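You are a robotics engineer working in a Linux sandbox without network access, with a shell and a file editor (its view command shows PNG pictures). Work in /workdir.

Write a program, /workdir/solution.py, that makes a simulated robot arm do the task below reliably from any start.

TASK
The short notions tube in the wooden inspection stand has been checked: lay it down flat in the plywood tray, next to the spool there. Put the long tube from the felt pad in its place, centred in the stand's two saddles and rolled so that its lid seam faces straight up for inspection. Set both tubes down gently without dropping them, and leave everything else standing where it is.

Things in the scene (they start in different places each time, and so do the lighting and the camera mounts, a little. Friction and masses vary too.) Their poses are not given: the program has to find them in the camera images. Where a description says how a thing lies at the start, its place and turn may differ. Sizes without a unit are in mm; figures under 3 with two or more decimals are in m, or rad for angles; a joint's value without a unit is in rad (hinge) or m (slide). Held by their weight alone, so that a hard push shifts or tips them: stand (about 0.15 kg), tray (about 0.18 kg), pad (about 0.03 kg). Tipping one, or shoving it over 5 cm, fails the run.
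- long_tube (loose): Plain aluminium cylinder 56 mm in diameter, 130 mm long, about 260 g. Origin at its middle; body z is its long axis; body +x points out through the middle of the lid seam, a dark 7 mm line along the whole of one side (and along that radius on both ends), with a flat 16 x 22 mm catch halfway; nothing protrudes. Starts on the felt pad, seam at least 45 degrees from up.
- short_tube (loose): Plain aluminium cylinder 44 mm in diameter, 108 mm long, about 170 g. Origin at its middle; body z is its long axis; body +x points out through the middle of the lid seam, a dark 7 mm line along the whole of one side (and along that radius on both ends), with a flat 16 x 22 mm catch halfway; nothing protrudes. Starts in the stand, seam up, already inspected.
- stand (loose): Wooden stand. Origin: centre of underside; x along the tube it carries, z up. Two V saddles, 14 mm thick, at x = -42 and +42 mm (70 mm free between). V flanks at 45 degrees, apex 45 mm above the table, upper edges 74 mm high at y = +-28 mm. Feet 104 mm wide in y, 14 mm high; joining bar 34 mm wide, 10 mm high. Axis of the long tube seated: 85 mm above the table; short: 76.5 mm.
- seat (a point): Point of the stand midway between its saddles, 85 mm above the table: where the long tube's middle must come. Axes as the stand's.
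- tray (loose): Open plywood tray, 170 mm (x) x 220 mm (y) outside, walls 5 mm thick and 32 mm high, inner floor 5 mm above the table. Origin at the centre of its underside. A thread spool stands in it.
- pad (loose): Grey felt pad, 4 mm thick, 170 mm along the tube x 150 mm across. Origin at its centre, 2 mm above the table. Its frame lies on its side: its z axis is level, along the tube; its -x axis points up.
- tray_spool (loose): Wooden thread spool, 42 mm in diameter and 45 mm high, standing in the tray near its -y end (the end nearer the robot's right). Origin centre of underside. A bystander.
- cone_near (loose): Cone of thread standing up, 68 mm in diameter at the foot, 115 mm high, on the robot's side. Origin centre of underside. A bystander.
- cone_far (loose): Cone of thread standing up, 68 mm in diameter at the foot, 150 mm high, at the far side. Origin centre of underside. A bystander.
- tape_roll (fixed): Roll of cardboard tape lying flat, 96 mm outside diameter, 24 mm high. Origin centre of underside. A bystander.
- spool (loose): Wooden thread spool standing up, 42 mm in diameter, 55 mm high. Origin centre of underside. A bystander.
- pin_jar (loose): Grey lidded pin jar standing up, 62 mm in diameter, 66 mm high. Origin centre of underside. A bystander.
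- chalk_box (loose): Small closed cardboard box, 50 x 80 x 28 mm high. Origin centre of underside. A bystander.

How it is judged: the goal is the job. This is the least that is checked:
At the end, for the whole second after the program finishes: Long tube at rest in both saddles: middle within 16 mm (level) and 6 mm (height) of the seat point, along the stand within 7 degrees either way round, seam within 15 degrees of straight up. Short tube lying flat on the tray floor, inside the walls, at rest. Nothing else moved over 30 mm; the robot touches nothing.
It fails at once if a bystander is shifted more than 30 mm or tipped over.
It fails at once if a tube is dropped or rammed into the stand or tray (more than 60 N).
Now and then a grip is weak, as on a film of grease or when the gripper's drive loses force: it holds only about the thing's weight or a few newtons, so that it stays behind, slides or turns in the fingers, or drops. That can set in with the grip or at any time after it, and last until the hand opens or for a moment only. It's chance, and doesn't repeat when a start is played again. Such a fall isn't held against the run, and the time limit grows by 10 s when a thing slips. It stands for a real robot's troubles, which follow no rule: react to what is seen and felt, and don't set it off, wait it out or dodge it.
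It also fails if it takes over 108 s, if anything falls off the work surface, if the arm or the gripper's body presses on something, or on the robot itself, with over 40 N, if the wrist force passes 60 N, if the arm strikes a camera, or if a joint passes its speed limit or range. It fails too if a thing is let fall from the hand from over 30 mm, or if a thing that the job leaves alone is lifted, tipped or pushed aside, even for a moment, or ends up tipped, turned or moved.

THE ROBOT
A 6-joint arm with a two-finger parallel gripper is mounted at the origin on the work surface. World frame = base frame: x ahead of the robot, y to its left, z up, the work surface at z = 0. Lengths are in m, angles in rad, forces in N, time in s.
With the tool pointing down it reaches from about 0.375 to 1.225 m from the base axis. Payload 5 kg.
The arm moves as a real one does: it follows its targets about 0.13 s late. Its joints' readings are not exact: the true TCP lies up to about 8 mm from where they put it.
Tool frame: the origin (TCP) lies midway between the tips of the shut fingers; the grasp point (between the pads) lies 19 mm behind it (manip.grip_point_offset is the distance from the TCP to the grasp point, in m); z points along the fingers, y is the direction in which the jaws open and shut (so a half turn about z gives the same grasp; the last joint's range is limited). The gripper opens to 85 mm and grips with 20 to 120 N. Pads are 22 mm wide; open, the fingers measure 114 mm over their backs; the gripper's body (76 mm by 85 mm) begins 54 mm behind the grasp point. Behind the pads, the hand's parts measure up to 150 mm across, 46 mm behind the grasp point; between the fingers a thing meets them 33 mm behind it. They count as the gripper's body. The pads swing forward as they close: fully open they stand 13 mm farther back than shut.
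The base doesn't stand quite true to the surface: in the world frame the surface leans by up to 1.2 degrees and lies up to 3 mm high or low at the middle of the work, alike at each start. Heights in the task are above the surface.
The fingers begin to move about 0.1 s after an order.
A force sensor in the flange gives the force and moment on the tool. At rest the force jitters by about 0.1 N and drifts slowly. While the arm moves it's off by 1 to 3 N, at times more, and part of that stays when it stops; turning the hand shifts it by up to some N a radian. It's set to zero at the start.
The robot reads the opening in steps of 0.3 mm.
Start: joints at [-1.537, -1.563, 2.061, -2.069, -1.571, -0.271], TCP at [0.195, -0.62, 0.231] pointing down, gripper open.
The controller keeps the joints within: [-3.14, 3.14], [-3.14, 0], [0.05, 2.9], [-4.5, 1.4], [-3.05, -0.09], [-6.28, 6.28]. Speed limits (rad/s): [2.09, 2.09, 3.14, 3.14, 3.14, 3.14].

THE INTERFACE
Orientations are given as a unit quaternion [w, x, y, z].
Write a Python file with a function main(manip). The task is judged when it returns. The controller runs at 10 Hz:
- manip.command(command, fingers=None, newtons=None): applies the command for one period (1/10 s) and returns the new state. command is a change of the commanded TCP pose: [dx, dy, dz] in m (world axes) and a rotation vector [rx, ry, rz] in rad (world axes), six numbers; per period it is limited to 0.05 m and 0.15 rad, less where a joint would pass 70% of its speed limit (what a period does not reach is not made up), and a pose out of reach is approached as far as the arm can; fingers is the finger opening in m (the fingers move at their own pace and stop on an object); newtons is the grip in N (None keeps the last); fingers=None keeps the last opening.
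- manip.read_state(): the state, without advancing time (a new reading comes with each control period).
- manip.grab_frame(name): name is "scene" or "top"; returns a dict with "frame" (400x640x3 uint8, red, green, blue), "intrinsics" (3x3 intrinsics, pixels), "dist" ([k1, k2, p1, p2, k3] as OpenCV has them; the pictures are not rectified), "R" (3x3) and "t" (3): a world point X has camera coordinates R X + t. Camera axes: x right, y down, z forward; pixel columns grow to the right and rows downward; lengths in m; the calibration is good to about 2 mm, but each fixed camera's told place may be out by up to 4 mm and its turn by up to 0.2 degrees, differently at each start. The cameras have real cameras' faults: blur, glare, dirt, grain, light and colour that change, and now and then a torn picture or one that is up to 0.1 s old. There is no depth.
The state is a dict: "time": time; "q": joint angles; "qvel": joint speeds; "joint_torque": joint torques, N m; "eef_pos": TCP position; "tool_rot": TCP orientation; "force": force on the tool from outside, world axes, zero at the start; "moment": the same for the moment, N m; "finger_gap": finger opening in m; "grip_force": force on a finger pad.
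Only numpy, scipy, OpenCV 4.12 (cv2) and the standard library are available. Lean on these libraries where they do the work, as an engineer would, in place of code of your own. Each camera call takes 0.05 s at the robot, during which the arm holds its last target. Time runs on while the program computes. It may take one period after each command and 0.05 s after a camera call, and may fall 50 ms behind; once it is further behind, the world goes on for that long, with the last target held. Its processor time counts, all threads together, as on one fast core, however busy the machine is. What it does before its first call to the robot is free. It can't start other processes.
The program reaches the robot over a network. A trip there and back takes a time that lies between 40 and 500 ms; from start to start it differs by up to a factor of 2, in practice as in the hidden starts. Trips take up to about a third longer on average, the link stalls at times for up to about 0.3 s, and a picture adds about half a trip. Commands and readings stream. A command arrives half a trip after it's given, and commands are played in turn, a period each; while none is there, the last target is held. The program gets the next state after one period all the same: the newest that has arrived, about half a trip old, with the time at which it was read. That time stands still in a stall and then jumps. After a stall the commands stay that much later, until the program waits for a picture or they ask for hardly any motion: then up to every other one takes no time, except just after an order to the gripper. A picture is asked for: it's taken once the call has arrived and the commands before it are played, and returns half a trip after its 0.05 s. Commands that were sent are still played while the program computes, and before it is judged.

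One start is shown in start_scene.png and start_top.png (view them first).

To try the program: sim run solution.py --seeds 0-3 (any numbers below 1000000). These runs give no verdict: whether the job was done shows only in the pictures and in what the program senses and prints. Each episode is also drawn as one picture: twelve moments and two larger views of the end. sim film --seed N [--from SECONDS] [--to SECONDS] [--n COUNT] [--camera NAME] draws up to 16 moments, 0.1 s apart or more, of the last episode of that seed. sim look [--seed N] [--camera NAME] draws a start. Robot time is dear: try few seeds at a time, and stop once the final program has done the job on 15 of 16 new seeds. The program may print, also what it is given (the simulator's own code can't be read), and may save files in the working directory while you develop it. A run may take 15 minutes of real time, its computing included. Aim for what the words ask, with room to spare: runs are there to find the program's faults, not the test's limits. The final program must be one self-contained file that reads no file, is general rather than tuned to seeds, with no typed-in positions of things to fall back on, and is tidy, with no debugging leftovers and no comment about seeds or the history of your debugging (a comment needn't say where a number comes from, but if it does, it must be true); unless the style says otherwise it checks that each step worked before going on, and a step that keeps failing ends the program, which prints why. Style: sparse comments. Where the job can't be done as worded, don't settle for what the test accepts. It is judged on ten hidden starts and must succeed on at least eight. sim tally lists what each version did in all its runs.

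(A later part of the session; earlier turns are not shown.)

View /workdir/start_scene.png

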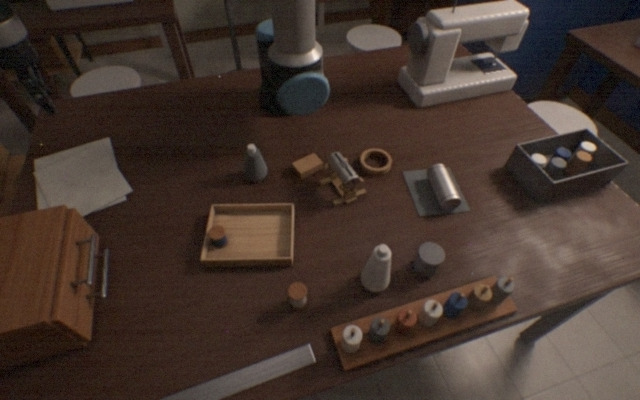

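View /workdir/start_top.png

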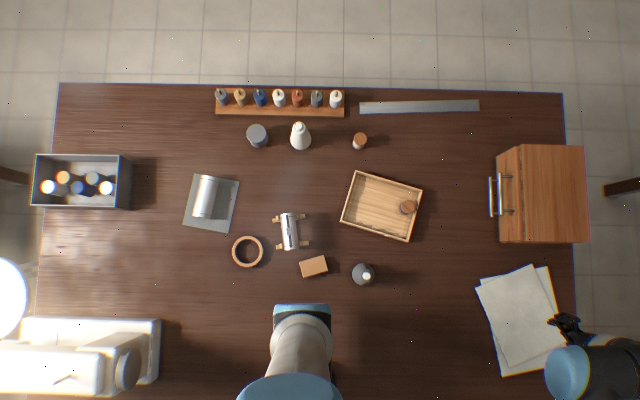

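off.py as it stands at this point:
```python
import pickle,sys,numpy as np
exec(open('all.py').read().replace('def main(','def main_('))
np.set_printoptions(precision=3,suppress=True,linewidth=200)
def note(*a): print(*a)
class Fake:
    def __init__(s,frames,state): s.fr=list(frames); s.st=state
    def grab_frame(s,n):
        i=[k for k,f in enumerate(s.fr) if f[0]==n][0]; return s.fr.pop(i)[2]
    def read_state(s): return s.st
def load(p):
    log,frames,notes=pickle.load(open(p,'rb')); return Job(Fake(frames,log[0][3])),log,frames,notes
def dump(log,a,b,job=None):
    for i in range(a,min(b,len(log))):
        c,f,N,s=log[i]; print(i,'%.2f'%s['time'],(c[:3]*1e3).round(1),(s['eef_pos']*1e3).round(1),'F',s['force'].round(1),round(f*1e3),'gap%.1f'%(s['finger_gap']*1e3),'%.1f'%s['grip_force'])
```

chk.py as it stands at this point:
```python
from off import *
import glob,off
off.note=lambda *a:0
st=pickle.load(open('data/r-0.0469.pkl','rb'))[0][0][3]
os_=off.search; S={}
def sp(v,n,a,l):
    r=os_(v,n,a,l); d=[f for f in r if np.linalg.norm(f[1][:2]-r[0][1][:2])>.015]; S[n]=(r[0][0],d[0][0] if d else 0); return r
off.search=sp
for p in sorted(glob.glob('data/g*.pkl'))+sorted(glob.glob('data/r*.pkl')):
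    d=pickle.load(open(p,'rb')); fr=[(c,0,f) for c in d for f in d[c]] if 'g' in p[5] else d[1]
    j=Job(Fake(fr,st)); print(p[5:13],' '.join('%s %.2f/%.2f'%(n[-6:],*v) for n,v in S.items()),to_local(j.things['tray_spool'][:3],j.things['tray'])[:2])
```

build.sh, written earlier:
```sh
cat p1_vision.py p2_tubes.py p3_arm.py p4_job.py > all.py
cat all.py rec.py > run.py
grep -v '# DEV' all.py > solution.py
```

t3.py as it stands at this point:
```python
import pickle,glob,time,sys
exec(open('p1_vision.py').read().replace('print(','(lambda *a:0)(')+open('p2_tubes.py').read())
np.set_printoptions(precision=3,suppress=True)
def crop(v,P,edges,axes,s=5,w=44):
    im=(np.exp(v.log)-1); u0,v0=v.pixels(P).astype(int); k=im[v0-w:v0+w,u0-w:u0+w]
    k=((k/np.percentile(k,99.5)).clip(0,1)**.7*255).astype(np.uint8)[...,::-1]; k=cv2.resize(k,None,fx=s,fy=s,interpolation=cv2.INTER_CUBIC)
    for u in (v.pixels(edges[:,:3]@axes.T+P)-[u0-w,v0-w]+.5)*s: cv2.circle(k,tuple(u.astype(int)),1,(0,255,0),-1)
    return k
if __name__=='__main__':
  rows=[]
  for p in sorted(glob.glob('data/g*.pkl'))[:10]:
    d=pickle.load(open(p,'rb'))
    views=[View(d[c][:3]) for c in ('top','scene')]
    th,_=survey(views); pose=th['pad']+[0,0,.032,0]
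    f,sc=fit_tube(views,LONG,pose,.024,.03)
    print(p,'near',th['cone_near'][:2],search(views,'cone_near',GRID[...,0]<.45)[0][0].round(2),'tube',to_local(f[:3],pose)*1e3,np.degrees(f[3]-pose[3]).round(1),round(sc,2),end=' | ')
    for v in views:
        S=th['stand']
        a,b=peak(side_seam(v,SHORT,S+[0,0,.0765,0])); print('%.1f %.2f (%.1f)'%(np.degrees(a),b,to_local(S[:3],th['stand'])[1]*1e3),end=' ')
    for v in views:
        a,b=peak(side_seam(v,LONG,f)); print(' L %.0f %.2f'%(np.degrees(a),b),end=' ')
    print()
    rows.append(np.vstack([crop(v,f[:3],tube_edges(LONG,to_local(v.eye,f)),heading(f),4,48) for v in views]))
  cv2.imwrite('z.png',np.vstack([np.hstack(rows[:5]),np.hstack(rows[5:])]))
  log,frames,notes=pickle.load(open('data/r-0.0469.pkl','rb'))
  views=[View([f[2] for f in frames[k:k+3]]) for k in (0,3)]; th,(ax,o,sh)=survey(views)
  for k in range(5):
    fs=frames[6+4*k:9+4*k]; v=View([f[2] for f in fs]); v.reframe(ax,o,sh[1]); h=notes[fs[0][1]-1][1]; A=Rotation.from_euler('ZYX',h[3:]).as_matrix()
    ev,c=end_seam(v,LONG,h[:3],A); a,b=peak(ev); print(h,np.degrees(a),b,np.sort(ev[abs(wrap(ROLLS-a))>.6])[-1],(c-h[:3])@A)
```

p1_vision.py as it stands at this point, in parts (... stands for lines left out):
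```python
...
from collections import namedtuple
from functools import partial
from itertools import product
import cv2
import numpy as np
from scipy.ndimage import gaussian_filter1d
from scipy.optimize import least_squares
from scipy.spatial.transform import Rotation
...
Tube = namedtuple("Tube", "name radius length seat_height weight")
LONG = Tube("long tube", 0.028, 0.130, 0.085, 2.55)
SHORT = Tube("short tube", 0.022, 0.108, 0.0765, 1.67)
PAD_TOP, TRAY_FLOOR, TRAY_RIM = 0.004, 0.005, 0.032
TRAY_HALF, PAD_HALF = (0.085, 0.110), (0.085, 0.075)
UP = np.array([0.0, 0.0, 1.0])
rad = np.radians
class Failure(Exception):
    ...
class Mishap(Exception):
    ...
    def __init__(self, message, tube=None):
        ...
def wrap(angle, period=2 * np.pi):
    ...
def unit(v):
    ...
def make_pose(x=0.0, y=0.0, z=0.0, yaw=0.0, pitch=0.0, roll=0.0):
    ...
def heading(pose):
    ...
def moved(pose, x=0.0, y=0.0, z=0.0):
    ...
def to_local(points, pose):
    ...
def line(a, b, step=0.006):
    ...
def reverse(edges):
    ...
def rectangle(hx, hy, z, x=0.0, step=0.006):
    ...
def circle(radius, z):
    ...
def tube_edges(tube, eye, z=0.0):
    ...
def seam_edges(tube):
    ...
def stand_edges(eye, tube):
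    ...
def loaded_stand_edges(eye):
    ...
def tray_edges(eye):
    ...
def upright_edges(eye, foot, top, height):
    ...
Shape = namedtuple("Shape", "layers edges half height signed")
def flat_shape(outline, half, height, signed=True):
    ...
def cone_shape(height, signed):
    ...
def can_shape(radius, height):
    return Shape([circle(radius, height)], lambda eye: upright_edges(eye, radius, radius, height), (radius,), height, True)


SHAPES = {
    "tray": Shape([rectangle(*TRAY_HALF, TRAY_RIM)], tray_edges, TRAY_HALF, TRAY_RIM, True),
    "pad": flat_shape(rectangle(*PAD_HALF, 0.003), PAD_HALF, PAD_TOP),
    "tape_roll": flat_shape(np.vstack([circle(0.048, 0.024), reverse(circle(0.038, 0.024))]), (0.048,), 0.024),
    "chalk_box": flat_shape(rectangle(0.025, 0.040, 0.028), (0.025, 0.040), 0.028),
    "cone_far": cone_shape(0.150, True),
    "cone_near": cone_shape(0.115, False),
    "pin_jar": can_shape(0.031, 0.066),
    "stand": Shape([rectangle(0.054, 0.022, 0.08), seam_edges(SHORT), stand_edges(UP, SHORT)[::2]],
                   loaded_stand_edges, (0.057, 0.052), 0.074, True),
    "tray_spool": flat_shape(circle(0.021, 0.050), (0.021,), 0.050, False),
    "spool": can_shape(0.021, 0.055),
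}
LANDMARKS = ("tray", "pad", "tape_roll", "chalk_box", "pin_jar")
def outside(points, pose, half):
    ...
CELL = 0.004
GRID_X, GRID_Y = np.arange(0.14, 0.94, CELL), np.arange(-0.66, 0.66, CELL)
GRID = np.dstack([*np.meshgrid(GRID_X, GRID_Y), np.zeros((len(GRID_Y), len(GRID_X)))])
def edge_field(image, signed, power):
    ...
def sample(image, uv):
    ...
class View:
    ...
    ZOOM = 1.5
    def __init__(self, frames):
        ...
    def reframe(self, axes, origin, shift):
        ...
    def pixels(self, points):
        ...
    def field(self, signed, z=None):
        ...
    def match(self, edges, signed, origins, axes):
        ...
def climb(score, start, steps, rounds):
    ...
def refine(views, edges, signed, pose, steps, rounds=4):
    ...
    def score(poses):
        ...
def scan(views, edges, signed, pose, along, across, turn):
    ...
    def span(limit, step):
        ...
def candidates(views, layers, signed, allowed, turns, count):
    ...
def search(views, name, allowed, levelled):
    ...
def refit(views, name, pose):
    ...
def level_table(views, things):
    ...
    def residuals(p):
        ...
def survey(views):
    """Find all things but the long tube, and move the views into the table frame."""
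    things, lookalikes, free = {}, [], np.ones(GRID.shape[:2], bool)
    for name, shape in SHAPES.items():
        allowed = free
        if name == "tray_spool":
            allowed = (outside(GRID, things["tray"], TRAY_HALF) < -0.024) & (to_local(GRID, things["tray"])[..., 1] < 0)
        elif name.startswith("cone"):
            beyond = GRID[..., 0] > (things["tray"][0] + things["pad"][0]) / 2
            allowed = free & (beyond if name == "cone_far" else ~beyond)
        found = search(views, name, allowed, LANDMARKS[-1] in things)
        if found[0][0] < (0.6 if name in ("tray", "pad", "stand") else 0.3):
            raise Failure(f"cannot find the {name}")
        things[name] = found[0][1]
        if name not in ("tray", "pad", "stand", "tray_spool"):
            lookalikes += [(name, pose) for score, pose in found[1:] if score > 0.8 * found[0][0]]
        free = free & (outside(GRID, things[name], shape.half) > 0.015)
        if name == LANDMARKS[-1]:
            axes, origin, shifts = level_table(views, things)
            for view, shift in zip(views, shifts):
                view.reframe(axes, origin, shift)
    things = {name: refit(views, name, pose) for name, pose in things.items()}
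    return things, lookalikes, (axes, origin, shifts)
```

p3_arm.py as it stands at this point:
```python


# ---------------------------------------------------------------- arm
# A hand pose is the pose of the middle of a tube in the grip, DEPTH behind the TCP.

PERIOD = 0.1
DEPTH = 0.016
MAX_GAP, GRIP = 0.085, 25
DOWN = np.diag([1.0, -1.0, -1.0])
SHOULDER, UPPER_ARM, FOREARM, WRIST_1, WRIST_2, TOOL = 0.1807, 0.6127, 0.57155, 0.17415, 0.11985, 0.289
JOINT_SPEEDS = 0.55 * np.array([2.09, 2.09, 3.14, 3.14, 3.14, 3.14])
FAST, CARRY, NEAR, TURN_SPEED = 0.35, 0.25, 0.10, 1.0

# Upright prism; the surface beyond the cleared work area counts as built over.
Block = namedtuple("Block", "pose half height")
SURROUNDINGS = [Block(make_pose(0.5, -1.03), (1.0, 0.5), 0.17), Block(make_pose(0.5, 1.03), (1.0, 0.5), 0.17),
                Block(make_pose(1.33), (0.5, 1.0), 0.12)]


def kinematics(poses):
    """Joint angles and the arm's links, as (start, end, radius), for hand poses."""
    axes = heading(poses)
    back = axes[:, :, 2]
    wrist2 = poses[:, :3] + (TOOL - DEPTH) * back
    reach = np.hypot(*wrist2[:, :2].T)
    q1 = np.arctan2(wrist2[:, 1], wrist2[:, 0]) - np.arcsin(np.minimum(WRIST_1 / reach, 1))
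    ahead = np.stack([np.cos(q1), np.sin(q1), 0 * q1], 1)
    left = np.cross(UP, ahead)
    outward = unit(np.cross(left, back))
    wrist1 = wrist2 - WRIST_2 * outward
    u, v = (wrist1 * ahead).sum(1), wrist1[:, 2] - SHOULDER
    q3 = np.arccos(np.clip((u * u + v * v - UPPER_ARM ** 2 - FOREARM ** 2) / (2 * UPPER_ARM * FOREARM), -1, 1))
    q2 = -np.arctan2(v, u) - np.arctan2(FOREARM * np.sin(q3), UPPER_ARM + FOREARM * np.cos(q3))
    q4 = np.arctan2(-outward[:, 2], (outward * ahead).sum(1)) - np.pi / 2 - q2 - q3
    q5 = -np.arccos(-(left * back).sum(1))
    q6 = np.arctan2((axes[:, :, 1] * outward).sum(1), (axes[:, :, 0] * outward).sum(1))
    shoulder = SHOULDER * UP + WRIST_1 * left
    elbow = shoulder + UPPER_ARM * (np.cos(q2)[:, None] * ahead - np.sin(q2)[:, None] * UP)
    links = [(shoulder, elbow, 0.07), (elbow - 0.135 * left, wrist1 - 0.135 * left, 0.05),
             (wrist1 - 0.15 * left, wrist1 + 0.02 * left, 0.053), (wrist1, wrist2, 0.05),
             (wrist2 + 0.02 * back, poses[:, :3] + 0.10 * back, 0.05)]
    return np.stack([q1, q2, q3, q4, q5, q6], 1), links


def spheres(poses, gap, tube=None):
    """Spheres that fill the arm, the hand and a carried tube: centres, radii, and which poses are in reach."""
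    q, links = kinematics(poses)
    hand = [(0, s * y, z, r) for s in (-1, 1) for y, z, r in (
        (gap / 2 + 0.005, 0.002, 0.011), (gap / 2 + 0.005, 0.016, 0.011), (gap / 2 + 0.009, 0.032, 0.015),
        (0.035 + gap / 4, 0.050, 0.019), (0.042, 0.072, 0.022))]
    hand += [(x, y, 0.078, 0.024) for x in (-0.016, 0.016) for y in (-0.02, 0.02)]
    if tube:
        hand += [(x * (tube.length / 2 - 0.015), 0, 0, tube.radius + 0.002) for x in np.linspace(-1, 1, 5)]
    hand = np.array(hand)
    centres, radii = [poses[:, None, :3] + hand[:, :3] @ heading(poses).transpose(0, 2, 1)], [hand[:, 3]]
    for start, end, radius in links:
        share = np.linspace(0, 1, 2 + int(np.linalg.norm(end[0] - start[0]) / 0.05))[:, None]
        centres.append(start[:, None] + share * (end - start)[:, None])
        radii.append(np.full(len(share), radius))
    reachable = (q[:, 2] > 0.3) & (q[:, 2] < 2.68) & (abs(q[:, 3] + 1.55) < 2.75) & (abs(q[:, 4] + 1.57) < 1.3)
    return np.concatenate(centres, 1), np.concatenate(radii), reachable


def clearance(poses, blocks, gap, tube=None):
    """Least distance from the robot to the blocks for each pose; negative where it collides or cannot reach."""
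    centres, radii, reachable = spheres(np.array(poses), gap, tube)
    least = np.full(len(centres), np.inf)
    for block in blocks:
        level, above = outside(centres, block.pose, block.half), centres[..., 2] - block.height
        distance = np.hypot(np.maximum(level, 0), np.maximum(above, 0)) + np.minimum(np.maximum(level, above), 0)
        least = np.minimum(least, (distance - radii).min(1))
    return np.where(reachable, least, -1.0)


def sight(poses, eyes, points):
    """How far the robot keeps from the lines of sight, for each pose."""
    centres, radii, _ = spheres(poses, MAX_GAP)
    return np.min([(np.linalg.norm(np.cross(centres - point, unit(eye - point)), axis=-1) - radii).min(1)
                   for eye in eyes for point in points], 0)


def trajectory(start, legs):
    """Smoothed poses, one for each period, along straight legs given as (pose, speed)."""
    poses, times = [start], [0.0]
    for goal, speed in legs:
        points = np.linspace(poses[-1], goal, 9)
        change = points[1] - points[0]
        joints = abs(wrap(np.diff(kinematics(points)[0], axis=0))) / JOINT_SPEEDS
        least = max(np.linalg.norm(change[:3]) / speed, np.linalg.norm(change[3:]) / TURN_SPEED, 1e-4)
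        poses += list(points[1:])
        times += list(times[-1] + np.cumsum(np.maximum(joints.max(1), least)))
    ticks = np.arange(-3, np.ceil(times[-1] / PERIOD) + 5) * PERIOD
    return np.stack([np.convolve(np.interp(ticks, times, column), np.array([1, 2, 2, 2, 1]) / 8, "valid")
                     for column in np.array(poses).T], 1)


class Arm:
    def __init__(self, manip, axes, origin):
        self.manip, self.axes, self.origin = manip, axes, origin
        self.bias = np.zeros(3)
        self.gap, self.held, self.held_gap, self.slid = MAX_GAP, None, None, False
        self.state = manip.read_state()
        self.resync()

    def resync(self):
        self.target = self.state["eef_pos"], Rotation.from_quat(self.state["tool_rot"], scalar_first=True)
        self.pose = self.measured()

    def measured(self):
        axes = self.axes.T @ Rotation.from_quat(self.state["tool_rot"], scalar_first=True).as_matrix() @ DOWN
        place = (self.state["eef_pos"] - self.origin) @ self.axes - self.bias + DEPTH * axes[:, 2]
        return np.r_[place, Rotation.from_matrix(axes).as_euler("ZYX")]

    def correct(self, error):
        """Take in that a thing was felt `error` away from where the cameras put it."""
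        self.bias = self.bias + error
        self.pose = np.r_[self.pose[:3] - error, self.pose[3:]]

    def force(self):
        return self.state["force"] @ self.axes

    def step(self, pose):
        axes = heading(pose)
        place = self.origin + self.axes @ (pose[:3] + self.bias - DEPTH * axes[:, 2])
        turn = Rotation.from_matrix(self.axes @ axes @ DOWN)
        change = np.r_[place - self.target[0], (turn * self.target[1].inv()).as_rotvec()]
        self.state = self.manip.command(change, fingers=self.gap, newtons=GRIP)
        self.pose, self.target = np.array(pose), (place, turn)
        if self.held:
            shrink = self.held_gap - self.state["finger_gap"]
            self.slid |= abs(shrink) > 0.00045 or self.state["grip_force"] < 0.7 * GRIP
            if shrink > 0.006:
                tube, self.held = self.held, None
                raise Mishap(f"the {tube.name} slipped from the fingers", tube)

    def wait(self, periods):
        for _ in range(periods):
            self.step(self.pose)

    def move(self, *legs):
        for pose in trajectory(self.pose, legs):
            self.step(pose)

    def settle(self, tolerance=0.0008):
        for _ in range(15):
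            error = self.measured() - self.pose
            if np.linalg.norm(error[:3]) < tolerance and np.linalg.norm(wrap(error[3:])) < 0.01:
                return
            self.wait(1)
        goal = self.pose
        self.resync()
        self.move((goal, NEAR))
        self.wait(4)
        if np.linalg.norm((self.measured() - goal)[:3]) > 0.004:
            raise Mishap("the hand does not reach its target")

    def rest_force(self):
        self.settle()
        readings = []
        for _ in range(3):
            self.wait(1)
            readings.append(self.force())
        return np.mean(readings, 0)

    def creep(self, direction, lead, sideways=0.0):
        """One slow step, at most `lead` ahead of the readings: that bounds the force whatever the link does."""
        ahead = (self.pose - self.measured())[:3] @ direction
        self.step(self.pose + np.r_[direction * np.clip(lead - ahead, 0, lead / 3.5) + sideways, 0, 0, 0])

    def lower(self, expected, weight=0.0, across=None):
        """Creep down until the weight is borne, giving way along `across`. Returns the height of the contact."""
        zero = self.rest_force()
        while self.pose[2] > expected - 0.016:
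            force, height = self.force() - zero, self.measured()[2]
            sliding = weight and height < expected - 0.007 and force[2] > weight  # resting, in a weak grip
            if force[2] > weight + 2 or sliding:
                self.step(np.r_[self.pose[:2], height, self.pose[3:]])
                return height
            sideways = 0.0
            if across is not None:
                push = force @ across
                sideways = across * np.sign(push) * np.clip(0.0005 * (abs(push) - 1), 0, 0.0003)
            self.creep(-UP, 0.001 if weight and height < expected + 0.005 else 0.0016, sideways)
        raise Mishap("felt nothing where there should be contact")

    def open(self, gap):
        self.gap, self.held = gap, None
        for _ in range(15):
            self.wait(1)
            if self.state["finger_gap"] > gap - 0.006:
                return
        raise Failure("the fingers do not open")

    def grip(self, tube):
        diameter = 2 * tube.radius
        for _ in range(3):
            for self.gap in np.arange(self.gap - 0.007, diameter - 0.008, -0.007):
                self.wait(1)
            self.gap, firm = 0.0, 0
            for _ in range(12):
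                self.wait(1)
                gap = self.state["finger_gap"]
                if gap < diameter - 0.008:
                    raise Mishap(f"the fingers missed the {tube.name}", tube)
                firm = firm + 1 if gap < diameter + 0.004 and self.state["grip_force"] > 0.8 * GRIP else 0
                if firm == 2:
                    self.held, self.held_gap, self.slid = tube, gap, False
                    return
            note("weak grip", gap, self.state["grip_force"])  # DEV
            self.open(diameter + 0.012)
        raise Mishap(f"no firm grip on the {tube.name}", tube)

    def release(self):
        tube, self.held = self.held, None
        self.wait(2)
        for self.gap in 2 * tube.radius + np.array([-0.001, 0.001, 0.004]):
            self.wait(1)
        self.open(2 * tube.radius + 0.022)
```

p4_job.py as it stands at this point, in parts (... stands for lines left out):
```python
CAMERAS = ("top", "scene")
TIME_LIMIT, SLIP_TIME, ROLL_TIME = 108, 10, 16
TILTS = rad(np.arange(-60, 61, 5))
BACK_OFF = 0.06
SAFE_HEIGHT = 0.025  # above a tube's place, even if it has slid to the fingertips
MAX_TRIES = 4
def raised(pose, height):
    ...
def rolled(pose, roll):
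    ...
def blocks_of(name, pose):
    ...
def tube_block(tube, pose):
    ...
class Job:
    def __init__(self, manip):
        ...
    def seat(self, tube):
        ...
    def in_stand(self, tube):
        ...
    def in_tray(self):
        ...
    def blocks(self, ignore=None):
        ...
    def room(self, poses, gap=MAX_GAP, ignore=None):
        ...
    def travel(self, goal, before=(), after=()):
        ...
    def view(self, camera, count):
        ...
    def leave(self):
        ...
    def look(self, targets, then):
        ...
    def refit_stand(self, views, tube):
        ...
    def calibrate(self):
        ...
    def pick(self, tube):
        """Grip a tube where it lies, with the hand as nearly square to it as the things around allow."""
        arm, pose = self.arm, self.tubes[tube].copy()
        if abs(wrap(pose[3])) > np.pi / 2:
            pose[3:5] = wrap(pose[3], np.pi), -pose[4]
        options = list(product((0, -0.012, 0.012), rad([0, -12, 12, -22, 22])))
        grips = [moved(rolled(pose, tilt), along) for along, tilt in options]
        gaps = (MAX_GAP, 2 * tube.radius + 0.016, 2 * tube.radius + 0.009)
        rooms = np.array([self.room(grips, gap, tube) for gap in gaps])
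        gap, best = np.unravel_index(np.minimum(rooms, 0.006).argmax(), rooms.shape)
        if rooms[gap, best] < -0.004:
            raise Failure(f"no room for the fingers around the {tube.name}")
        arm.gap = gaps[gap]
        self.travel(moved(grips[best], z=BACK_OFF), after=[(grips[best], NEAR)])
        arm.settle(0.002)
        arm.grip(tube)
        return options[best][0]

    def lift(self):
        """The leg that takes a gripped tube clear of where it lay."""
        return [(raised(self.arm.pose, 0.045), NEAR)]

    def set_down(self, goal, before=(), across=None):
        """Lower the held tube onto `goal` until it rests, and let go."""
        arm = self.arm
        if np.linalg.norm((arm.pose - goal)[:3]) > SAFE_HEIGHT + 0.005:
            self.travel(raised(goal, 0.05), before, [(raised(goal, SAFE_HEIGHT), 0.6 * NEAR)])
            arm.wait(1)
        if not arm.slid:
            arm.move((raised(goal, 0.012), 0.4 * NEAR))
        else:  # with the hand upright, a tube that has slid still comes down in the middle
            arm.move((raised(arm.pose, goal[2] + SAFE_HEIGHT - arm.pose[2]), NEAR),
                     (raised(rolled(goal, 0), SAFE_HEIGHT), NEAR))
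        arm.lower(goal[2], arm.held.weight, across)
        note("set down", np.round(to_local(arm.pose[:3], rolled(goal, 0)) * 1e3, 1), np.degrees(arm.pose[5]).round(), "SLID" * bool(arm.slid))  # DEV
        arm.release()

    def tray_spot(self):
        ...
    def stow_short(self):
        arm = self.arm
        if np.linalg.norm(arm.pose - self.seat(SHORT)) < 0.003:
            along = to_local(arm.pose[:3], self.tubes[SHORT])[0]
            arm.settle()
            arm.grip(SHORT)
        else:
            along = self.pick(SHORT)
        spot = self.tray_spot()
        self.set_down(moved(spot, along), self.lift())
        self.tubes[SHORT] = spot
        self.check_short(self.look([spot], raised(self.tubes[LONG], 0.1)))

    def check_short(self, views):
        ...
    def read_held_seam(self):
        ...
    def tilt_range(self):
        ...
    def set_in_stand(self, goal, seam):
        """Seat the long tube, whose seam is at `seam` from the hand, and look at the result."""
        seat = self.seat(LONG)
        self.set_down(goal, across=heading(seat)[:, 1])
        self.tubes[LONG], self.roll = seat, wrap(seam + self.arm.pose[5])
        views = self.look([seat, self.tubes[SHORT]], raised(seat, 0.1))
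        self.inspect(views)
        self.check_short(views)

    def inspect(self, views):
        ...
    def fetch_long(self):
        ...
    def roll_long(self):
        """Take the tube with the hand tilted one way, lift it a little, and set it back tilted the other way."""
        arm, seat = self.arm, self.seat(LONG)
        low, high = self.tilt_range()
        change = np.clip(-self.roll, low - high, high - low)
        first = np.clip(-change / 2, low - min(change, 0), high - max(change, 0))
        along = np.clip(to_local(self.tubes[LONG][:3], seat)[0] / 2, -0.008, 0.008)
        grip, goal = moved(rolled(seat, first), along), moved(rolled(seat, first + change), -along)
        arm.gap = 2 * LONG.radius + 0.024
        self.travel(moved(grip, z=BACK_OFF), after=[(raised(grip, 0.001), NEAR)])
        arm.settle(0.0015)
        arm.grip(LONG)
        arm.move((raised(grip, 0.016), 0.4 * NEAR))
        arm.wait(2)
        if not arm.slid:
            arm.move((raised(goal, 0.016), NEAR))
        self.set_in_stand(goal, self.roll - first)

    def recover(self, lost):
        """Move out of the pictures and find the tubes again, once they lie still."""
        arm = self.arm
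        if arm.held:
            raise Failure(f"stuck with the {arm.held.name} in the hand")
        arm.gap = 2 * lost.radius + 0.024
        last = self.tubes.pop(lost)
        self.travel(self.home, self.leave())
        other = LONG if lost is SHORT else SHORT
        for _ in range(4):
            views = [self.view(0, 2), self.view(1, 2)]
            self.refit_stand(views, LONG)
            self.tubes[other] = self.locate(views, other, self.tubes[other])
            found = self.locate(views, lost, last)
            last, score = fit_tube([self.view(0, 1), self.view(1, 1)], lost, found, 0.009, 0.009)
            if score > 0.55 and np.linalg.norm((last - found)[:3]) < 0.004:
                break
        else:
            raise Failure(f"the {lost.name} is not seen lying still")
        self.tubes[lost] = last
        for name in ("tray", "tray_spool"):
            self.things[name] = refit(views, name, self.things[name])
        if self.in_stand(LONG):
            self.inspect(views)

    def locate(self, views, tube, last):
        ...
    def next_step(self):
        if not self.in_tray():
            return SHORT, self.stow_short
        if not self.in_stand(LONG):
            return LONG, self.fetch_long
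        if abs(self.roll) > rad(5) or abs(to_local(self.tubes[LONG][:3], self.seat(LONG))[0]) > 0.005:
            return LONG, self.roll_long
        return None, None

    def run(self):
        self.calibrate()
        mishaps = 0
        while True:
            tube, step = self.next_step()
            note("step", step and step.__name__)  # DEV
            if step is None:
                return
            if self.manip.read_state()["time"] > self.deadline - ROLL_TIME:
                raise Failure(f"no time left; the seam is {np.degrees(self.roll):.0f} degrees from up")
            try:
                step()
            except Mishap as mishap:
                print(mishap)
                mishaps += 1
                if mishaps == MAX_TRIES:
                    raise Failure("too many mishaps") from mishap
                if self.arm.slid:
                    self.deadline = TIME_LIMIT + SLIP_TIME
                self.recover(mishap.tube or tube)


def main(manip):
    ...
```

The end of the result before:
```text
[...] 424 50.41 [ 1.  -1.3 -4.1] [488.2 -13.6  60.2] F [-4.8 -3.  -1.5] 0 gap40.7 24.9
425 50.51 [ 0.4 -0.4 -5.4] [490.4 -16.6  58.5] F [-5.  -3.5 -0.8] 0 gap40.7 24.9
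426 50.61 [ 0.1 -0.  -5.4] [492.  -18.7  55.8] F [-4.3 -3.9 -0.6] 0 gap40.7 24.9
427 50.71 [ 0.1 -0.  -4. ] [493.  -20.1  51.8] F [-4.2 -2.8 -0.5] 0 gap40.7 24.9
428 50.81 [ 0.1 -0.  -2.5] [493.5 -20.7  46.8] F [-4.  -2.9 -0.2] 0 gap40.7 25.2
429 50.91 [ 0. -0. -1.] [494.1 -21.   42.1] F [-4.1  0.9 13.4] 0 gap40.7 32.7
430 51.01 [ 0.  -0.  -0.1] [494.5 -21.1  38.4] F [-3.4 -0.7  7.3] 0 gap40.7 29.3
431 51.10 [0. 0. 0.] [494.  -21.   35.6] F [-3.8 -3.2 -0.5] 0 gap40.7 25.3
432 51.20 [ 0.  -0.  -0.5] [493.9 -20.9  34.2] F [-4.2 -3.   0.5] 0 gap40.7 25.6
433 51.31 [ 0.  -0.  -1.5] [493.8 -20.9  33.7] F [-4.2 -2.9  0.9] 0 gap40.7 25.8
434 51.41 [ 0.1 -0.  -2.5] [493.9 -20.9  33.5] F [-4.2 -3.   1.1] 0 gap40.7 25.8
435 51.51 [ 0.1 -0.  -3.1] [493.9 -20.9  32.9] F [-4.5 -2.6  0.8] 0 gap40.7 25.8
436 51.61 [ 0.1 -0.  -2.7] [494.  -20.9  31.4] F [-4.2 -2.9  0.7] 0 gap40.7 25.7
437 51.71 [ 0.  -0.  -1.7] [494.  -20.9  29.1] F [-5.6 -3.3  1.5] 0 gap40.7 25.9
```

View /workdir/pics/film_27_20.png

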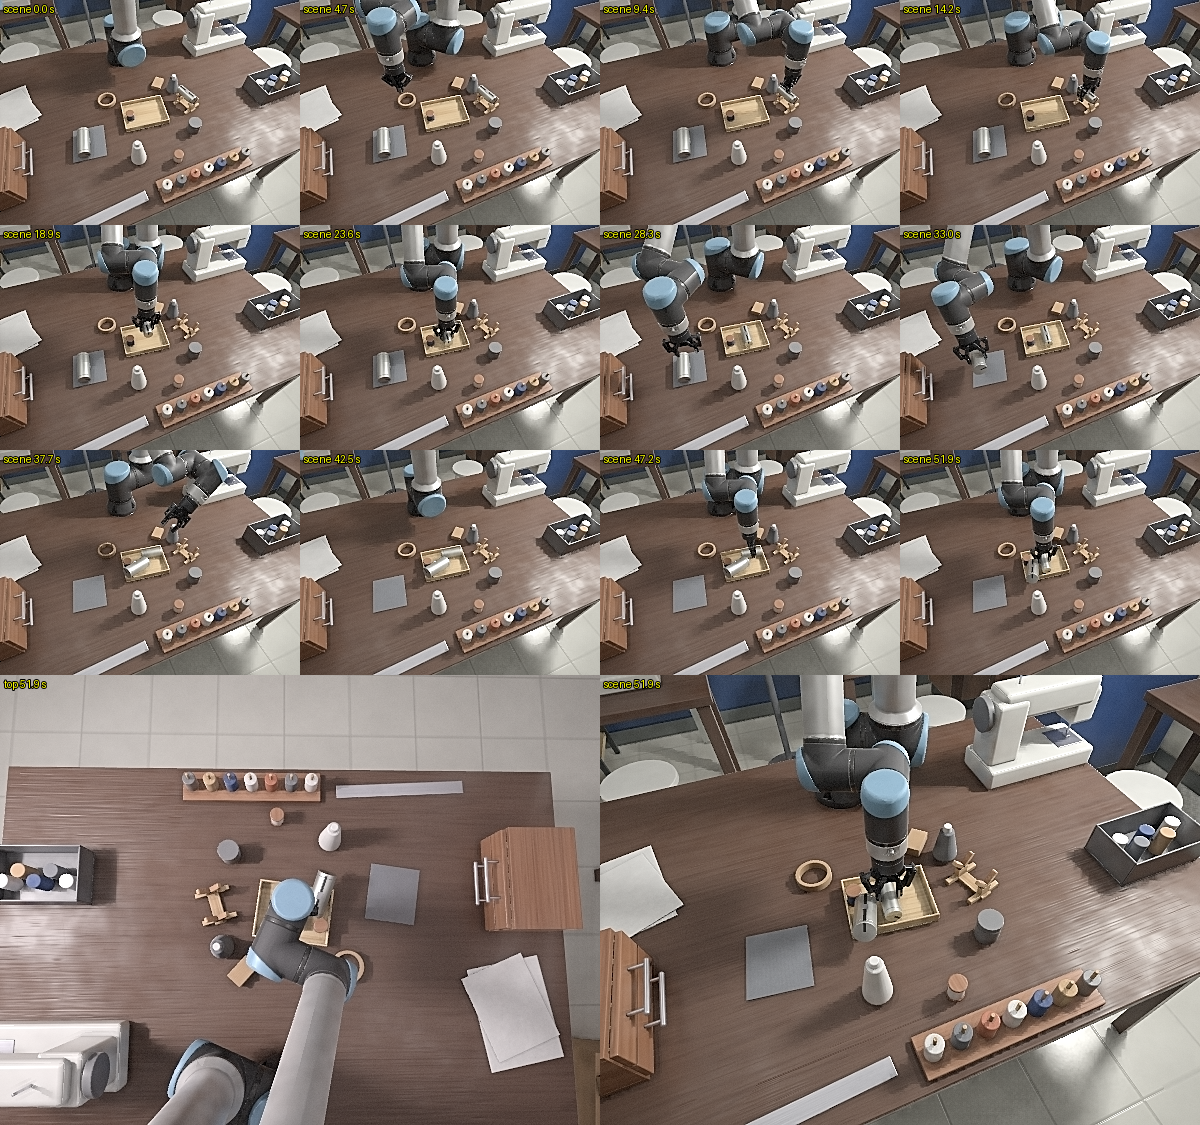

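```bash
cd /workdir; python3 - <<'E'
from off import *
for p,ws in (('-0.0283',[(36.5,39.3)]),('-0.0402',[(42.3,45.3)])):
  log,fr,no=pickle.load(open('data/r%s.pkl'%p,'rb'))
  t=np.array([l[3]['time'] for l in log])
  for a,b in ws: print(); dump(log,np.searchsorted(t,a),np.searchsorted(t,b))
E
sim tally | tail -12
```

```text

310 36.52 [  0.1   0.  -10. ] [ 461.3 -145.5   62.5] F [-0.4 -1.2  1.4] 85 gap84.9 0.0
311 36.62 [ 0.1  0.  -9.3] [ 464.2 -140.3   52.5] F [ 0.8 -2.5  1.1] 85 gap84.9 0.0
312 36.73 [ 0.1  0.  -7.4] [ 465.3 -138.5   41.7] F [-0.8 -2.2 -0.2] 85 gap84.9 0.0
313 36.83 [ 0.1  0.  -4.9] [ 465.5 -138.2   33. ] F [-0.1 -2.6 -0.1] 85 gap84.9 0.0
314 36.93 [ 0.   0.  -2.4] [ 465.7 -138.1   24.1] F [ 0.2 -2.8 -0.3] 85 gap84.9 0.0
315 37.02 [ 0.   0.  -0.6] [ 465.7 -138.    18.5] F [-0.3 -2.6  0.1] 85 gap84.9 0.0
316 37.12 [0. 0. 0.] [ 465.8 -138.    14.7] F [ 0.6 -2.3  0.5] 85 gap84.9 0.0
317 37.22 [0. 0. 0.] [ 465.8 -138.    13. ] F [ 0.6 -3.3  0.2] 85 gap84.9 0.0
318 37.33 [0. 0. 0.] [ 465.8 -138.    12.4] F [ 0.3 -2.2  0.6] 78 gap84.9 0.0
319 37.42 [0. 0. 0.] [ 465.8 -138.    12.3] F [ 0.3 -2.2  0.6] 71 gap84.9 0.0
320 37.52 [0. 0. 0.] [ 465.8 -138.    12.2] F [ 0.4 -2.3  0.7] 64 gap78.4 0.0
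321 37.62 [0. 0. 0.] [ 465.8 -138.1   12.3] F [-0.1 -2.5  0.6] 57 gap71.6 0.0
322 37.73 [0. 0. 0.] [ 465.9 -138.    12.2] F [ 0.2 -2.4  0.6] 50 gap64.4 0.0
323 37.83 [0. 0. 0.] [ 465.9 -138.    12.2] F [ 0.1 -2.6  0.1] 0 gap57.3 0.5
324 37.92 [0. 0. 0.] [ 466.  -138.2   12.4] F [-1.4 -2.1  4.5] 0 gap55.2 25.7
325 38.02 [0. 0. 0.] [ 466.  -138.2   12.4] F [-1.  -2.2  4.6] 0 gap55.2 25.7
326 38.13 [-0.  -0.   1.2] [ 466.  -138.2   12.4] F [-0.4 -2.4  3.2] 0 gap55.2 26.0
327 38.23 [-0.1 -0.   3.7] [ 466.  -138.2   12.4] F [ 0.5 -3.1  1. ] 0 gap55.2 25.8
328 38.33 [-0.1 -0.   6.2] [ 465.7 -138.    13. ] F [ 0.1 -2.3 -2.3] 0 gap55.2 25.3
329 38.42 [-0.1 -0.   8.7] [ 465.6 -137.9   15.1] F [-0.  -2.9 -2.9] 0 gap55.2 23.9
330 38.52 [ 0.5 -0.1  9.9] [ 465.5 -137.9   19.8] F [-0.4 -2.8 -3.1] 0 gap54.9 25.1
331 38.61 [ 2.4 -0.4  9.5] [ 465.6 -138.    26.3] F [-0.6 -3.   1.6] 0 gap54.4 24.7
332 38.73 [ 5.  -0.7  9. ] [ 466.9 -138.8   38.1] F [-0.  -2.1 21.3] 0 gap46.6 24.6
333 38.83 [-0.2  0.   1.9] [ 469.3 -139.8   47.6] F [ 0.4 -3.8 23.4] 80 gap33.6 16.4
334 38.93 [-0.5  0.1  5.6] [ 471.7 -139.4   56.1] F [-0.3 -2.8 -0.7] 80 gap16.0 0.0
335 39.02 [-0.8  0.2  9.3] [ 472.7 -139.2   60.1] F [ 0.3 -3.1  0.1] 80 gap19.3 0.0
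336 39.12 [-1.1  0.3 13.1] [ 472.9 -139.1   65.2] F [ 0.6 -2.5 -1.5] 80 gap35.3 0.0
337 39.23 [-3.2 -3.4 13.9] [ 472.3 -139.    73.4] F [ 0.3 -2.5 -0.9] 80 gap51.4 0.0

367 42.32 [ 0.1  0.  -9.4] [462.9 -92.   55.5] F [-0.6  1.6  0.6] 85 gap84.9 0.0
368 42.42 [ 0.1  0.  -7.6] [464.3 -89.3  45.6] F [-0.6  0.6 -0.7] 85 gap84.9 0.0
369 42.52 [ 0.1  0.  -5.1] [464.7 -88.6  35.8] F [-0.   0.5  0.1] 85 gap84.9 0.0
370 42.61 [ 0.   0.  -2.6] [464.8 -88.5  27.7] F [-0.4  0.8 -0. ] 85 gap84.9 0.0
371 42.72 [ 0.   0.  -0.7] [464.9 -88.4  20. ] F [-1.6  0.3 -0.4] 85 gap84.9 0.0
372 42.82 [0. 0. 0.] [464.9 -88.3  15.3] F [-1.2 -0.2 -0.2] 85 gap84.9 0.0
373 42.92 [0. 0. 0.] [465.  -88.3  13. ] F [-1.2  0.3  0.2] 85 gap84.9 0.0
374 43.02 [0. 0. 0.] [465.  -88.3  12.1] F [-0.7  0.6 -0.1] 78 gap84.9 0.0
375 43.12 [0. 0. 0.] [465.  -88.3  11.9] F [-0.8  0.5  0. ] 71 gap84.9 0.0
376 43.22 [0. 0. 0.] [465.1 -88.3  11.9] F [-0.6  0.7  0.2] 64 gap80.5 0.0
377 43.31 [0. 0. 0.] [465.1 -88.3  11.9] F [-0.5  0.5  0.1] 57 gap74.5 0.0
378 43.42 [0. 0. 0.] [465.1 -88.3  11.9] F [-0.7  0.7  0.1] 50 gap65.3 0.0
379 43.52 [0. 0. 0.] [465.  -88.3  11.9] F [-0.5  0.6 -0.1] 0 gap58.2 0.0
380 43.62 [0. 0. 0.] [465.2 -88.4  12. ] F [-1.5  1.4  6.7] 0 gap55.2 25.3
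381 43.73 [0. 0. 0.] [465.2 -88.5  12.1] F [-2.   0.5  4.6] 0 gap55.2 25.4
382 43.82 [-0.  -0.   1.2] [465.2 -88.4  12. ] F [-0.8  0.1  2.4] 0 gap55.2 26.2
383 43.92 [-0.  -0.   3.7] [465.2 -88.4  12. ] F [-0.1 -0.1 -0.5] 0 gap55.5 11.5
384 44.00 [-0.1 -0.   6.2] [465.  -88.3  12.2] F [-0.8  0.  -1.8] 0 gap55.5 11.3
385 44.11 [-0.1 -0.   8.7] [464.9 -88.3  14.1] F [-1.3 -0.1 -2. ] 0 gap55.5 10.8
386 44.22 [ 0.5 -0.2  9.9] [464.8 -88.3  18.6] F [-0.1  1.2 -2.1] 0 gap55.5 9.8
387 44.32 [ 2.4 -0.6  9.5] [464.8 -88.3  25.2] F [ 0.1  1.  -0.5] 0 gap55.5 4.5
388 44.42 [ 5.  -1.2  9. ] [465.2 -88.6  34.1] F [-0.8  0.1  5.3] 0 gap51.4 10.5
389 44.52 [ 7.6 -1.7  8.6] [467.2 -89.4  44.8] F [-1.2  0.3 14.3] 0 gap39.8 11.7
390 44.62 [-0.3  0.1  1.9] [470.1 -90.1  53.3] F [-1.8 -0.1 -1. ] 80 gap25.2 0.0
391 44.72 [-0.8  0.3  5.6] [475.2 -91.   61.6] F [-1.8  1.   0.5] 80 gap9.2 0.0
392 44.80 [-1.4  0.4  9.3] [478.5 -91.7  66.9] F [-0.7  0.   0.1] 80 gap3.3 0.0
393 44.92 [-1.9  0.6 13. ] [479.3 -91.8  72. ] F [-0.   0.  -0.6] 80 gap20.2 0.0
394 45.02 [-3.9 -3.2 13.7] [478.7 -91.6  78.7] F [-0.5  0.2 -0.3] 80 gap35.3 0.0
395 45.12 [ -7.3 -11.1  11.3] [477.2 -91.2  89.6] F [-1.  -0.  -1.3] 80 gap51.4 0.0
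396 45.22 [-10.8 -18.9   9. ] [474.9 -92.2 101.1] F [-0.4  1.4 -0.5] 80 gap64.7 0.0
version 1, grab.py: 10 runs, on seeds 0-9; peak wrist force 0 N, highest fall 0 mm, largest shift of a thing to be left alone 0 mm
version 2, run.py: 1 runs, on seeds 6; peak wrist force 33 N, highest fall 0 mm, largest shift of a thing to be left alone 0 mm
version 3, run.py: 1 runs, on seeds 6; peak wrist force 26 N, highest fall 0 mm, largest shift of a thing to be left alone 0 mm
version 4, run.py: 1 runs, on seeds 6; peak wrist force 27 N, highest fall 0 mm, largest shift of a thing to be left alone 0 mm
version 5, run.py: 3 runs, on seeds 4,7-8; peak wrist force 49 N, highest fall 0 mm, largest shift of a thing to be left alone 0 mm
version 6, run.py: 4 runs, on seeds 10-13; peak wrist force 21 N, highest fall 0 mm, largest shift of a thing to be left alone 0 mm
version 7, runi.py: 2 runs, on seeds 14-15; peak wrist force 64 N, highest fall 86 mm, largest shift of a thing to be left alone 12 mm
version 8, runi.py: 2 runs, on seeds 16-17; peak wrist force 51 N, highest fall 12 mm, largest shift of a thing to be left alone 0 mm
version 9, runi.py: 1 runs, on seeds 18; peak wrist force 27 N, highest fall 0 mm, largest shift of a thing to be left alone 0 mm
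version 10, runi.py: 2 runs, on seeds 19-20; peak wrist force 62 N, highest fall 32 mm, largest shift of a thing to be left alone 40 mm
The program as it stands hasn't run.
```

```bash
cd /workdir; python3 - <<'E'
s=open('p1_vision.py').read()
a=s.index('    "stand": Shape('); b=s.index('    "tray_spool": flat')
st=s[a:b]; s=s[:a]+s[b:]; s=s.replace('    "cone_far": cone_shape',st+'    "cone_far": cone_shape')
s=s.replace('''    return things, lookalikes, (axes''','''    lookalikes = [(name, pose) for name, pose in lookalikes
                  if all(outside(pose[:3], things[other], SHAPES[other].half) > 0.02 for other in things)]
    return things, lookalikes, (axes''')
s=s.replace('''    """Find all things but the long tube, and move the views into the table frame."""''','''    """Find all things but the long tube, and whatever else could be a bystander; level the views."""''')
open('p1_vision.py','w').write(s)

s=open('p3_arm.py').read()
a=s.index('    def grip('); 
s=s[:a]+'''    def close(self, tube):
        """Close the fingers slowly; returns whether they hold the tube firmly."""
        diameter = 2 * tube.radius
        for self.gap in np.arange(self.gap - 0.007, diameter - 0.008, -0.007):
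            self.wait(1)
        self.gap, firm = 0.0, 0
        for _ in range(12):
            self.wait(1)
            gap = self.state["finger_gap"]
            if gap < diameter - 0.008:
                raise Mishap(f"the fingers missed the {tube.name}", tube)
            firm = firm + 1 if gap < diameter + 0.004 and self.state["grip_force"] > 0.8 * GRIP else 0
            if firm == 2:
                self.held, self.held_gap, self.slid = tube, gap, False
                return True
        return False

    def take(self, tube):
        """Grip a tube and lift it a little. If the grip gives way, set the tube back and grip it anew."""
        start, opening = self.pose, self.gap
        for _ in range(3):
            if self.close(tube):
                self.move((start + make_pose(z=FIRST_LIFT), 0.4 * NEAR))
                self.wait(2)
                if not self.slid:
                    self.slid = self.held_gap < 2 * tube.radius - 0.002  # held by the very fingertips
                    return
                self.lower(start[2], tube.weight)
            print(f"weak grip on the {tube.name}")
            self.release(tube, opening)
            self.move((start, NEAR))
            self.settle()
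        raise Mishap(f"no firm grip on the {tube.name}", tube)

    def release(self, tube, opening):
        self.held = None
        self.wait(2)
        for self.gap in 2 * tube.radius + np.array([-0.001, 0.001, 0.004]):
            self.wait(1)
        self.open(opening)
'''
s=s.replace("MAX_GAP, GRIP = 0.085, 25","MAX_GAP, GRIP = 0.085, 25\nFIRST_LIFT = 0.016").replace("self.gap, self.held = gap, None","self.gap = gap")
open('p3_arm.py','w').write(s)

s=open('p4_job.py').read()
s=s.replace("arm.grip(tube)","arm.take(tube)").replace("arm.grip(SHORT)","arm.take(SHORT)")
s=s.replace('''        arm.grip(LONG)
        arm.move((raised(grip, 0.016), 0.4 * NEAR))
        arm.wait(2)
        if not arm.slid:
            arm.move((raised(goal, 0.016), NEAR))
''','''        arm.take(LONG)
        arm.move((raised(goal, FIRST_LIFT), NEAR))
''')
s=s.replace("raised(self.arm.pose, 0.045), NEAR","raised(self.arm.pose, 0.03), NEAR")
s=s.replace("        arm.release()\n","        arm.release(tube, 2 * tube.radius + 0.022)\n").replace("arm.lower(goal[2], arm.held.weight, across)","arm.lower(goal[2], tube.weight, across)").replace('''until it rests, and let go."""
        arm = self.arm''','''until it rests, and let go."""
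        arm, tube = self.arm, self.arm.held''')
s=s.replace('''        self.inspect(views)
        self.check_short(views)
''','''        self.inspect(views)
        if self.in_tray():
            self.check_short(views)
''')
s=s.replace('''        if not self.in_tray():
            return SHORT''','''        tray_blocked = outside(self.tubes[LONG][:3], self.things["tray"], TRAY_HALF) < 0.02
        if not self.in_tray() and (self.in_stand(SHORT) or not tray_blocked):
            return SHORT''')
s=s.replace('''raise Failure(f"no time left; the seam is {np.degrees(self.roll):.0f} degrees from up")''','''raise Failure(f"no time left for {step.__name__}")''')
open('p4_job.py','w').write(s)
E
sh build.sh; sed -i "s/,to_local(j.things.*$/,[n for n,_ in j.lookalikes]); j.tubes[SHORT]=j.tray_spot(); print('          ',np.degrees(j.tilt_range()),j.room([j.tray_spot()],.066,SHORT),j.things['stand'][[0,1,3]])/" chk.py; python3 chk.py
```

```text
g00.pkl tray 1.55/0.78 pad 1.48/0.77 e_roll 1.55/0.50 lk_box 1.59/0.84 stand 1.16/0.45 ne_far 1.35/0.44 e_near 0.89/0.29 in_jar 1.12/0.63 _spool 0.66/0.47 spool 1.31/0.87 []
           [-50.  60.] [0.015] [ 0.466  0.325 -0.064]
g01.pkl tray 1.44/0.77 pad 1.25/0.73 e_roll 1.72/0.47 lk_box 1.70/1.06 stand 0.78/0.44 ne_far 1.43/0.75 e_near 0.79/0.27 in_jar 1.13/0.80 _spool 0.68/0.28 spool 1.29/1.15 ['spool']
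           [-60.  60.] [0.02] [0.581 0.055 0.133]
g02.pkl tray 1.55/0.83 pad 1.47/0.71 e_roll 1.61/0.45 lk_box 1.69/0.88 stand 1.28/0.42 ne_far 1.48/0.71 e_near 0.68/0.29 in_jar 1.35/0.77 _spool 0.71/0.38 spool 1.23/1.02 ['spool']
           [-60.  55.] [0.015] [ 0.504 -0.298 -0.272]
g03.pkl tray 1.32/0.77 pad 1.37/0.77 e_roll 1.60/0.51 lk_box 1.53/1.03 stand 1.00/0.41 ne_far 1.41/0.70 e_near 0.86/0.26 in_jar 1.25/0.71 _spool 0.62/0.30 spool 1.06/1.02 ['spool', 'spool']
           [-40.  60.] [0.026] [ 0.6    0.38  -0.207]
g04.pkl tray 1.13/0.70 pad 1.27/0.72 e_roll 1.52/0.45 lk_box 1.35/1.04 stand 0.95/0.42 ne_far 1.41/0.68 e_near 0.69/0.26 in_jar 0.95/0.77 _spool 0.77/0.19 spool 1.14/0.98 ['pin_jar', 'spool', 'spool']
           [-60.  25.] [0.024] [ 0.472 -0.035 -0.202]
g05.pkl tray 1.23/0.73 pad 1.20/0.62 e_roll 1.44/0.42 lk_box 1.42/0.90 stand 1.04/0.41 ne_far 1.33/0.60 e_near 0.54/0.33 in_jar 0.99/0.66 _spool 0.61/0.48 spool 1.02/0.95 ['spool']
           [-60.  60.] [0.012] [ 0.617  0.017 -0.262]
g06.pkl tray 1.07/0.65 pad 1.12/0.64 e_roll 1.20/0.51 lk_box 1.37/0.88 stand 0.98/0.39 ne_far 1.05/0.55 e_near 0.61/0.43 in_jar 0.92/0.62 _spool 0.59/0.26 spool 0.94/0.88 ['spool', 'spool']
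           [-60.  55.] [0.017] [ 0.599 -0.277 -0.1  ]
g07.pkl tray 1.27/0.72 pad 1.33/0.66 e_roll 1.48/0.48 lk_box 1.48/0.90 stand 1.10/0.43 ne_far 1.35/0.49 e_near 0.71/0.23 in_jar 1.13/0.72 _spool 0.56/0.29 spool 1.26/0.86 []
           [-60.  60.] [0.027] [0.618 0.06  0.245]
g08.pkl tray 1.27/0.74 pad 1.14/0.66 e_roll 1.42/0.43 lk_box 1.41/0.84 stand 1.04/0.36 ne_far 1.31/0.69 e_near 0.64/0.27 in_jar 1.05/0.69 _spool 0.46/0.26 spool 1.03/0.92 ['spool', 'spool']
           [-60.  60.] [0.019] [ 0.552 -0.04   0.192]
g09.pkl tray 1.52/0.86 pad 1.49/0.80 e_roll 1.59/0.51 lk_box 1.67/0.98 stand 1.21/0.42 ne_far 1.31/0.72 e_near 0.74/0.38 in_jar 1.34/0.72 _spool 0.61/0.45 spool 1.24/0.96 []
           [-50.  60.] [0.019] [ 0.563  0.328 -0.074]
r-0.0075 tray 1.32/0.78 pad 1.21/0.61 e_roll 1.26/0.41 lk_box 1.39/0.72 stand 0.85/0.41 ne_far 1.21/0.50 e_near 0.51/0.25 in_jar 1.11/0.62 _spool 0.52/0.29 spool 1.09/0.79 []
           [-60.  60.] [0.014] [ 0.579 -0.001  0.212]
r-0.0127 tray 1.26/0.65 pad 1.26/0.70 e_roll 1.39/0.36 lk_box 1.42/0.83 stand 0.82/0.35 ne_far 1.15/0.48 e_near 0.60/0.24 in_jar 1.07/0.60 _spool 0.53/0.33 spool 1.09/0.93 ['spool']
           [-60.  60.] [0.017] [ 0.51   0.192 -0.221]
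r-0.0193 tray 1.41/0.75 pad 1.22/0.55 e_roll 1.55/0.43 lk_box 1.51/0.78 stand 1.09/0.42 ne_far 1.29/0.72 e_near 0.76/0.22 in_jar 0.93/0.70 _spool 0.62/0.43 spool 1.06/0.96 ['spool', 'spool', 'spool']
           [-55.  60.] [0.012] [0.542 0.3   0.064]
r-0.0216 tray 1.28/0.69 pad 1.26/0.64 e_roll 1.44/0.44 lk_box 1.44/0.88 stand 0.90/0.42 ne_far 1.34/0.49 e_near 0.70/0.23 in_jar 1.04/0.58 _spool 0.59/0.29 spool 0.93/0.91 ['spool']
           [-20.  60.] [0.017] [ 0.667 -0.079 -0.302]
r-0.0218 tray 1.38/0.73 pad 1.23/0.71 e_roll 1.50/0.42 lk_box 1.45/0.80 stand 1.01/0.41 ne_far 1.33/0.45 e_near 0.72/0.30 in_jar 1.06/0.66 _spool 0.58/0.37 spool 1.10/0.87 []
           [-55.  60.] [0.022] [ 0.488  0.3   -0.1  ]
r-0.0265 tray 1.12/0.63 pad 1.26/0.71 e_roll 1.51/0.45 lk_box 1.33/1.04 stand 0.95/0.41 ne_far 1.40/0.69 e_near 0.67/0.33 in_jar 0.96/0.76 _spool 0.76/0.19 spool 1.15/0.99 ['spool']
           [-60.  25.] [0.024] [ 0.472 -0.035 -0.202]
r-0.0283 tray 1.29/0.66 pad 1.32/0.67 e_roll 1.39/0.45 lk_box 1.59/0.80 stand 1.06/0.34 ne_far 1.35/0.49 e_near 0.50/0.26 in_jar 1.00/0.76 _spool 0.60/0.28 spool 1.16/0.83 []
           [-60.  60.] [0.013] [0.474 0.153 0.039]
r-0.0292 tray 1.28/0.72 pad 1.15/0.67 e_roll 1.42/0.43 lk_box 1.40/0.86 stand 1.03/0.35 ne_far 1.29/0.68 e_near 0.65/0.35 in_jar 1.05/0.68 _spool 0.45/0.27 spool 1.03/0.94 ['spool', 'spool']
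           [-60.  60.] [0.019] [ 0.552 -0.04   0.192]
r-0.0400 tray 1.62/0.75 pad 1.44/0.75 e_roll 1.61/0.44 lk_box 1.58/0.95 stand 1.16/0.49 ne_far 1.65/0.58 e_near 0.88/0.32 in_jar 1.08/0.67 _spool 0.92/0.36 spool 1.19/1.07 ['spool', 'spool']
           [-60.  60.] [0.025] [ 0.665  0.095 -0.238]
r-0.0402 tray 1.41/0.84 pad 1.55/0.81 e_roll 1.58/0.49 lk_box 1.65/1.09 stand 1.09/0.50 ne_far 1.58/0.78 e_near 0.73/0.28 in_jar 1.06/0.78 _spool 0.77/0.37 spool 1.46/1.08 []
           [-50.  60.] [0.016] [0.567 0.312 0.029]
r-0.0469 tray 1.08/0.66 pad 1.12/0.65 e_roll 1.21/0.52 lk_box 1.37/0.89 stand 0.97/0.40 ne_far 1.06/0.55 e_near 0.60/0.45 in_jar 0.93/0.61 _spool 0.58/0.26 spool 0.95/0.89 ['spool']
           [-60.  55.] [0.017] [ 0.599 -0.277 -0.096]
r-0.0478 tray 1.29/0.72 pad 1.29/0.67 e_roll 1.50/0.39 lk_box 1.48/0.96 stand 0.87/0.38 ne_far 1.36/0.41 e_near 0.69/0.26 in_jar 1.02/0.68 _spool 0.63/0.28 spool 1.07/0.94 ['spool']
           [-60.  60.] [0.012] [0.451 0.234 0.126]
r-0.0480 tray 1.20/0.66 pad 1.05/0.59 e_roll 1.30/0.33 lk_box 1.28/0.78 stand 0.70/0.39 ne_far 1.19/0.58 e_near 0.48/0.26 in_jar 0.89/0.55 _spool 0.51/0.39 spool 0.91/0.89 ['spool', 'spool']
           [-60.  60.] [0.013] [0.519 0.202 0.292]
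r-0.0561 tray 1.38/0.70 pad 1.38/0.74 e_roll 1.53/0.44 lk_box 1.57/1.03 stand 1.23/0.36 ne_far 1.44/0.72 e_near 0.66/0.27 in_jar 1.32/0.73 _spool 0.63/0.37 spool 1.23/0.97 []
           [-60.  60.] [0.02] [ 0.67  -0.124  0.21 ]
r-0.0587 tray 1.52/0.86 pad 1.49/0.80 e_roll 1.59/0.51 lk_box 1.67/0.99 stand 1.21/0.43 ne_far 1.31/0.72 e_near 0.74/0.39 in_jar 1.33/0.73 _spool 0.60/0.45 spool 1.22/0.98 ['spool']
           [-50.  60.] [0.019] [ 0.563  0.328 -0.072]
```

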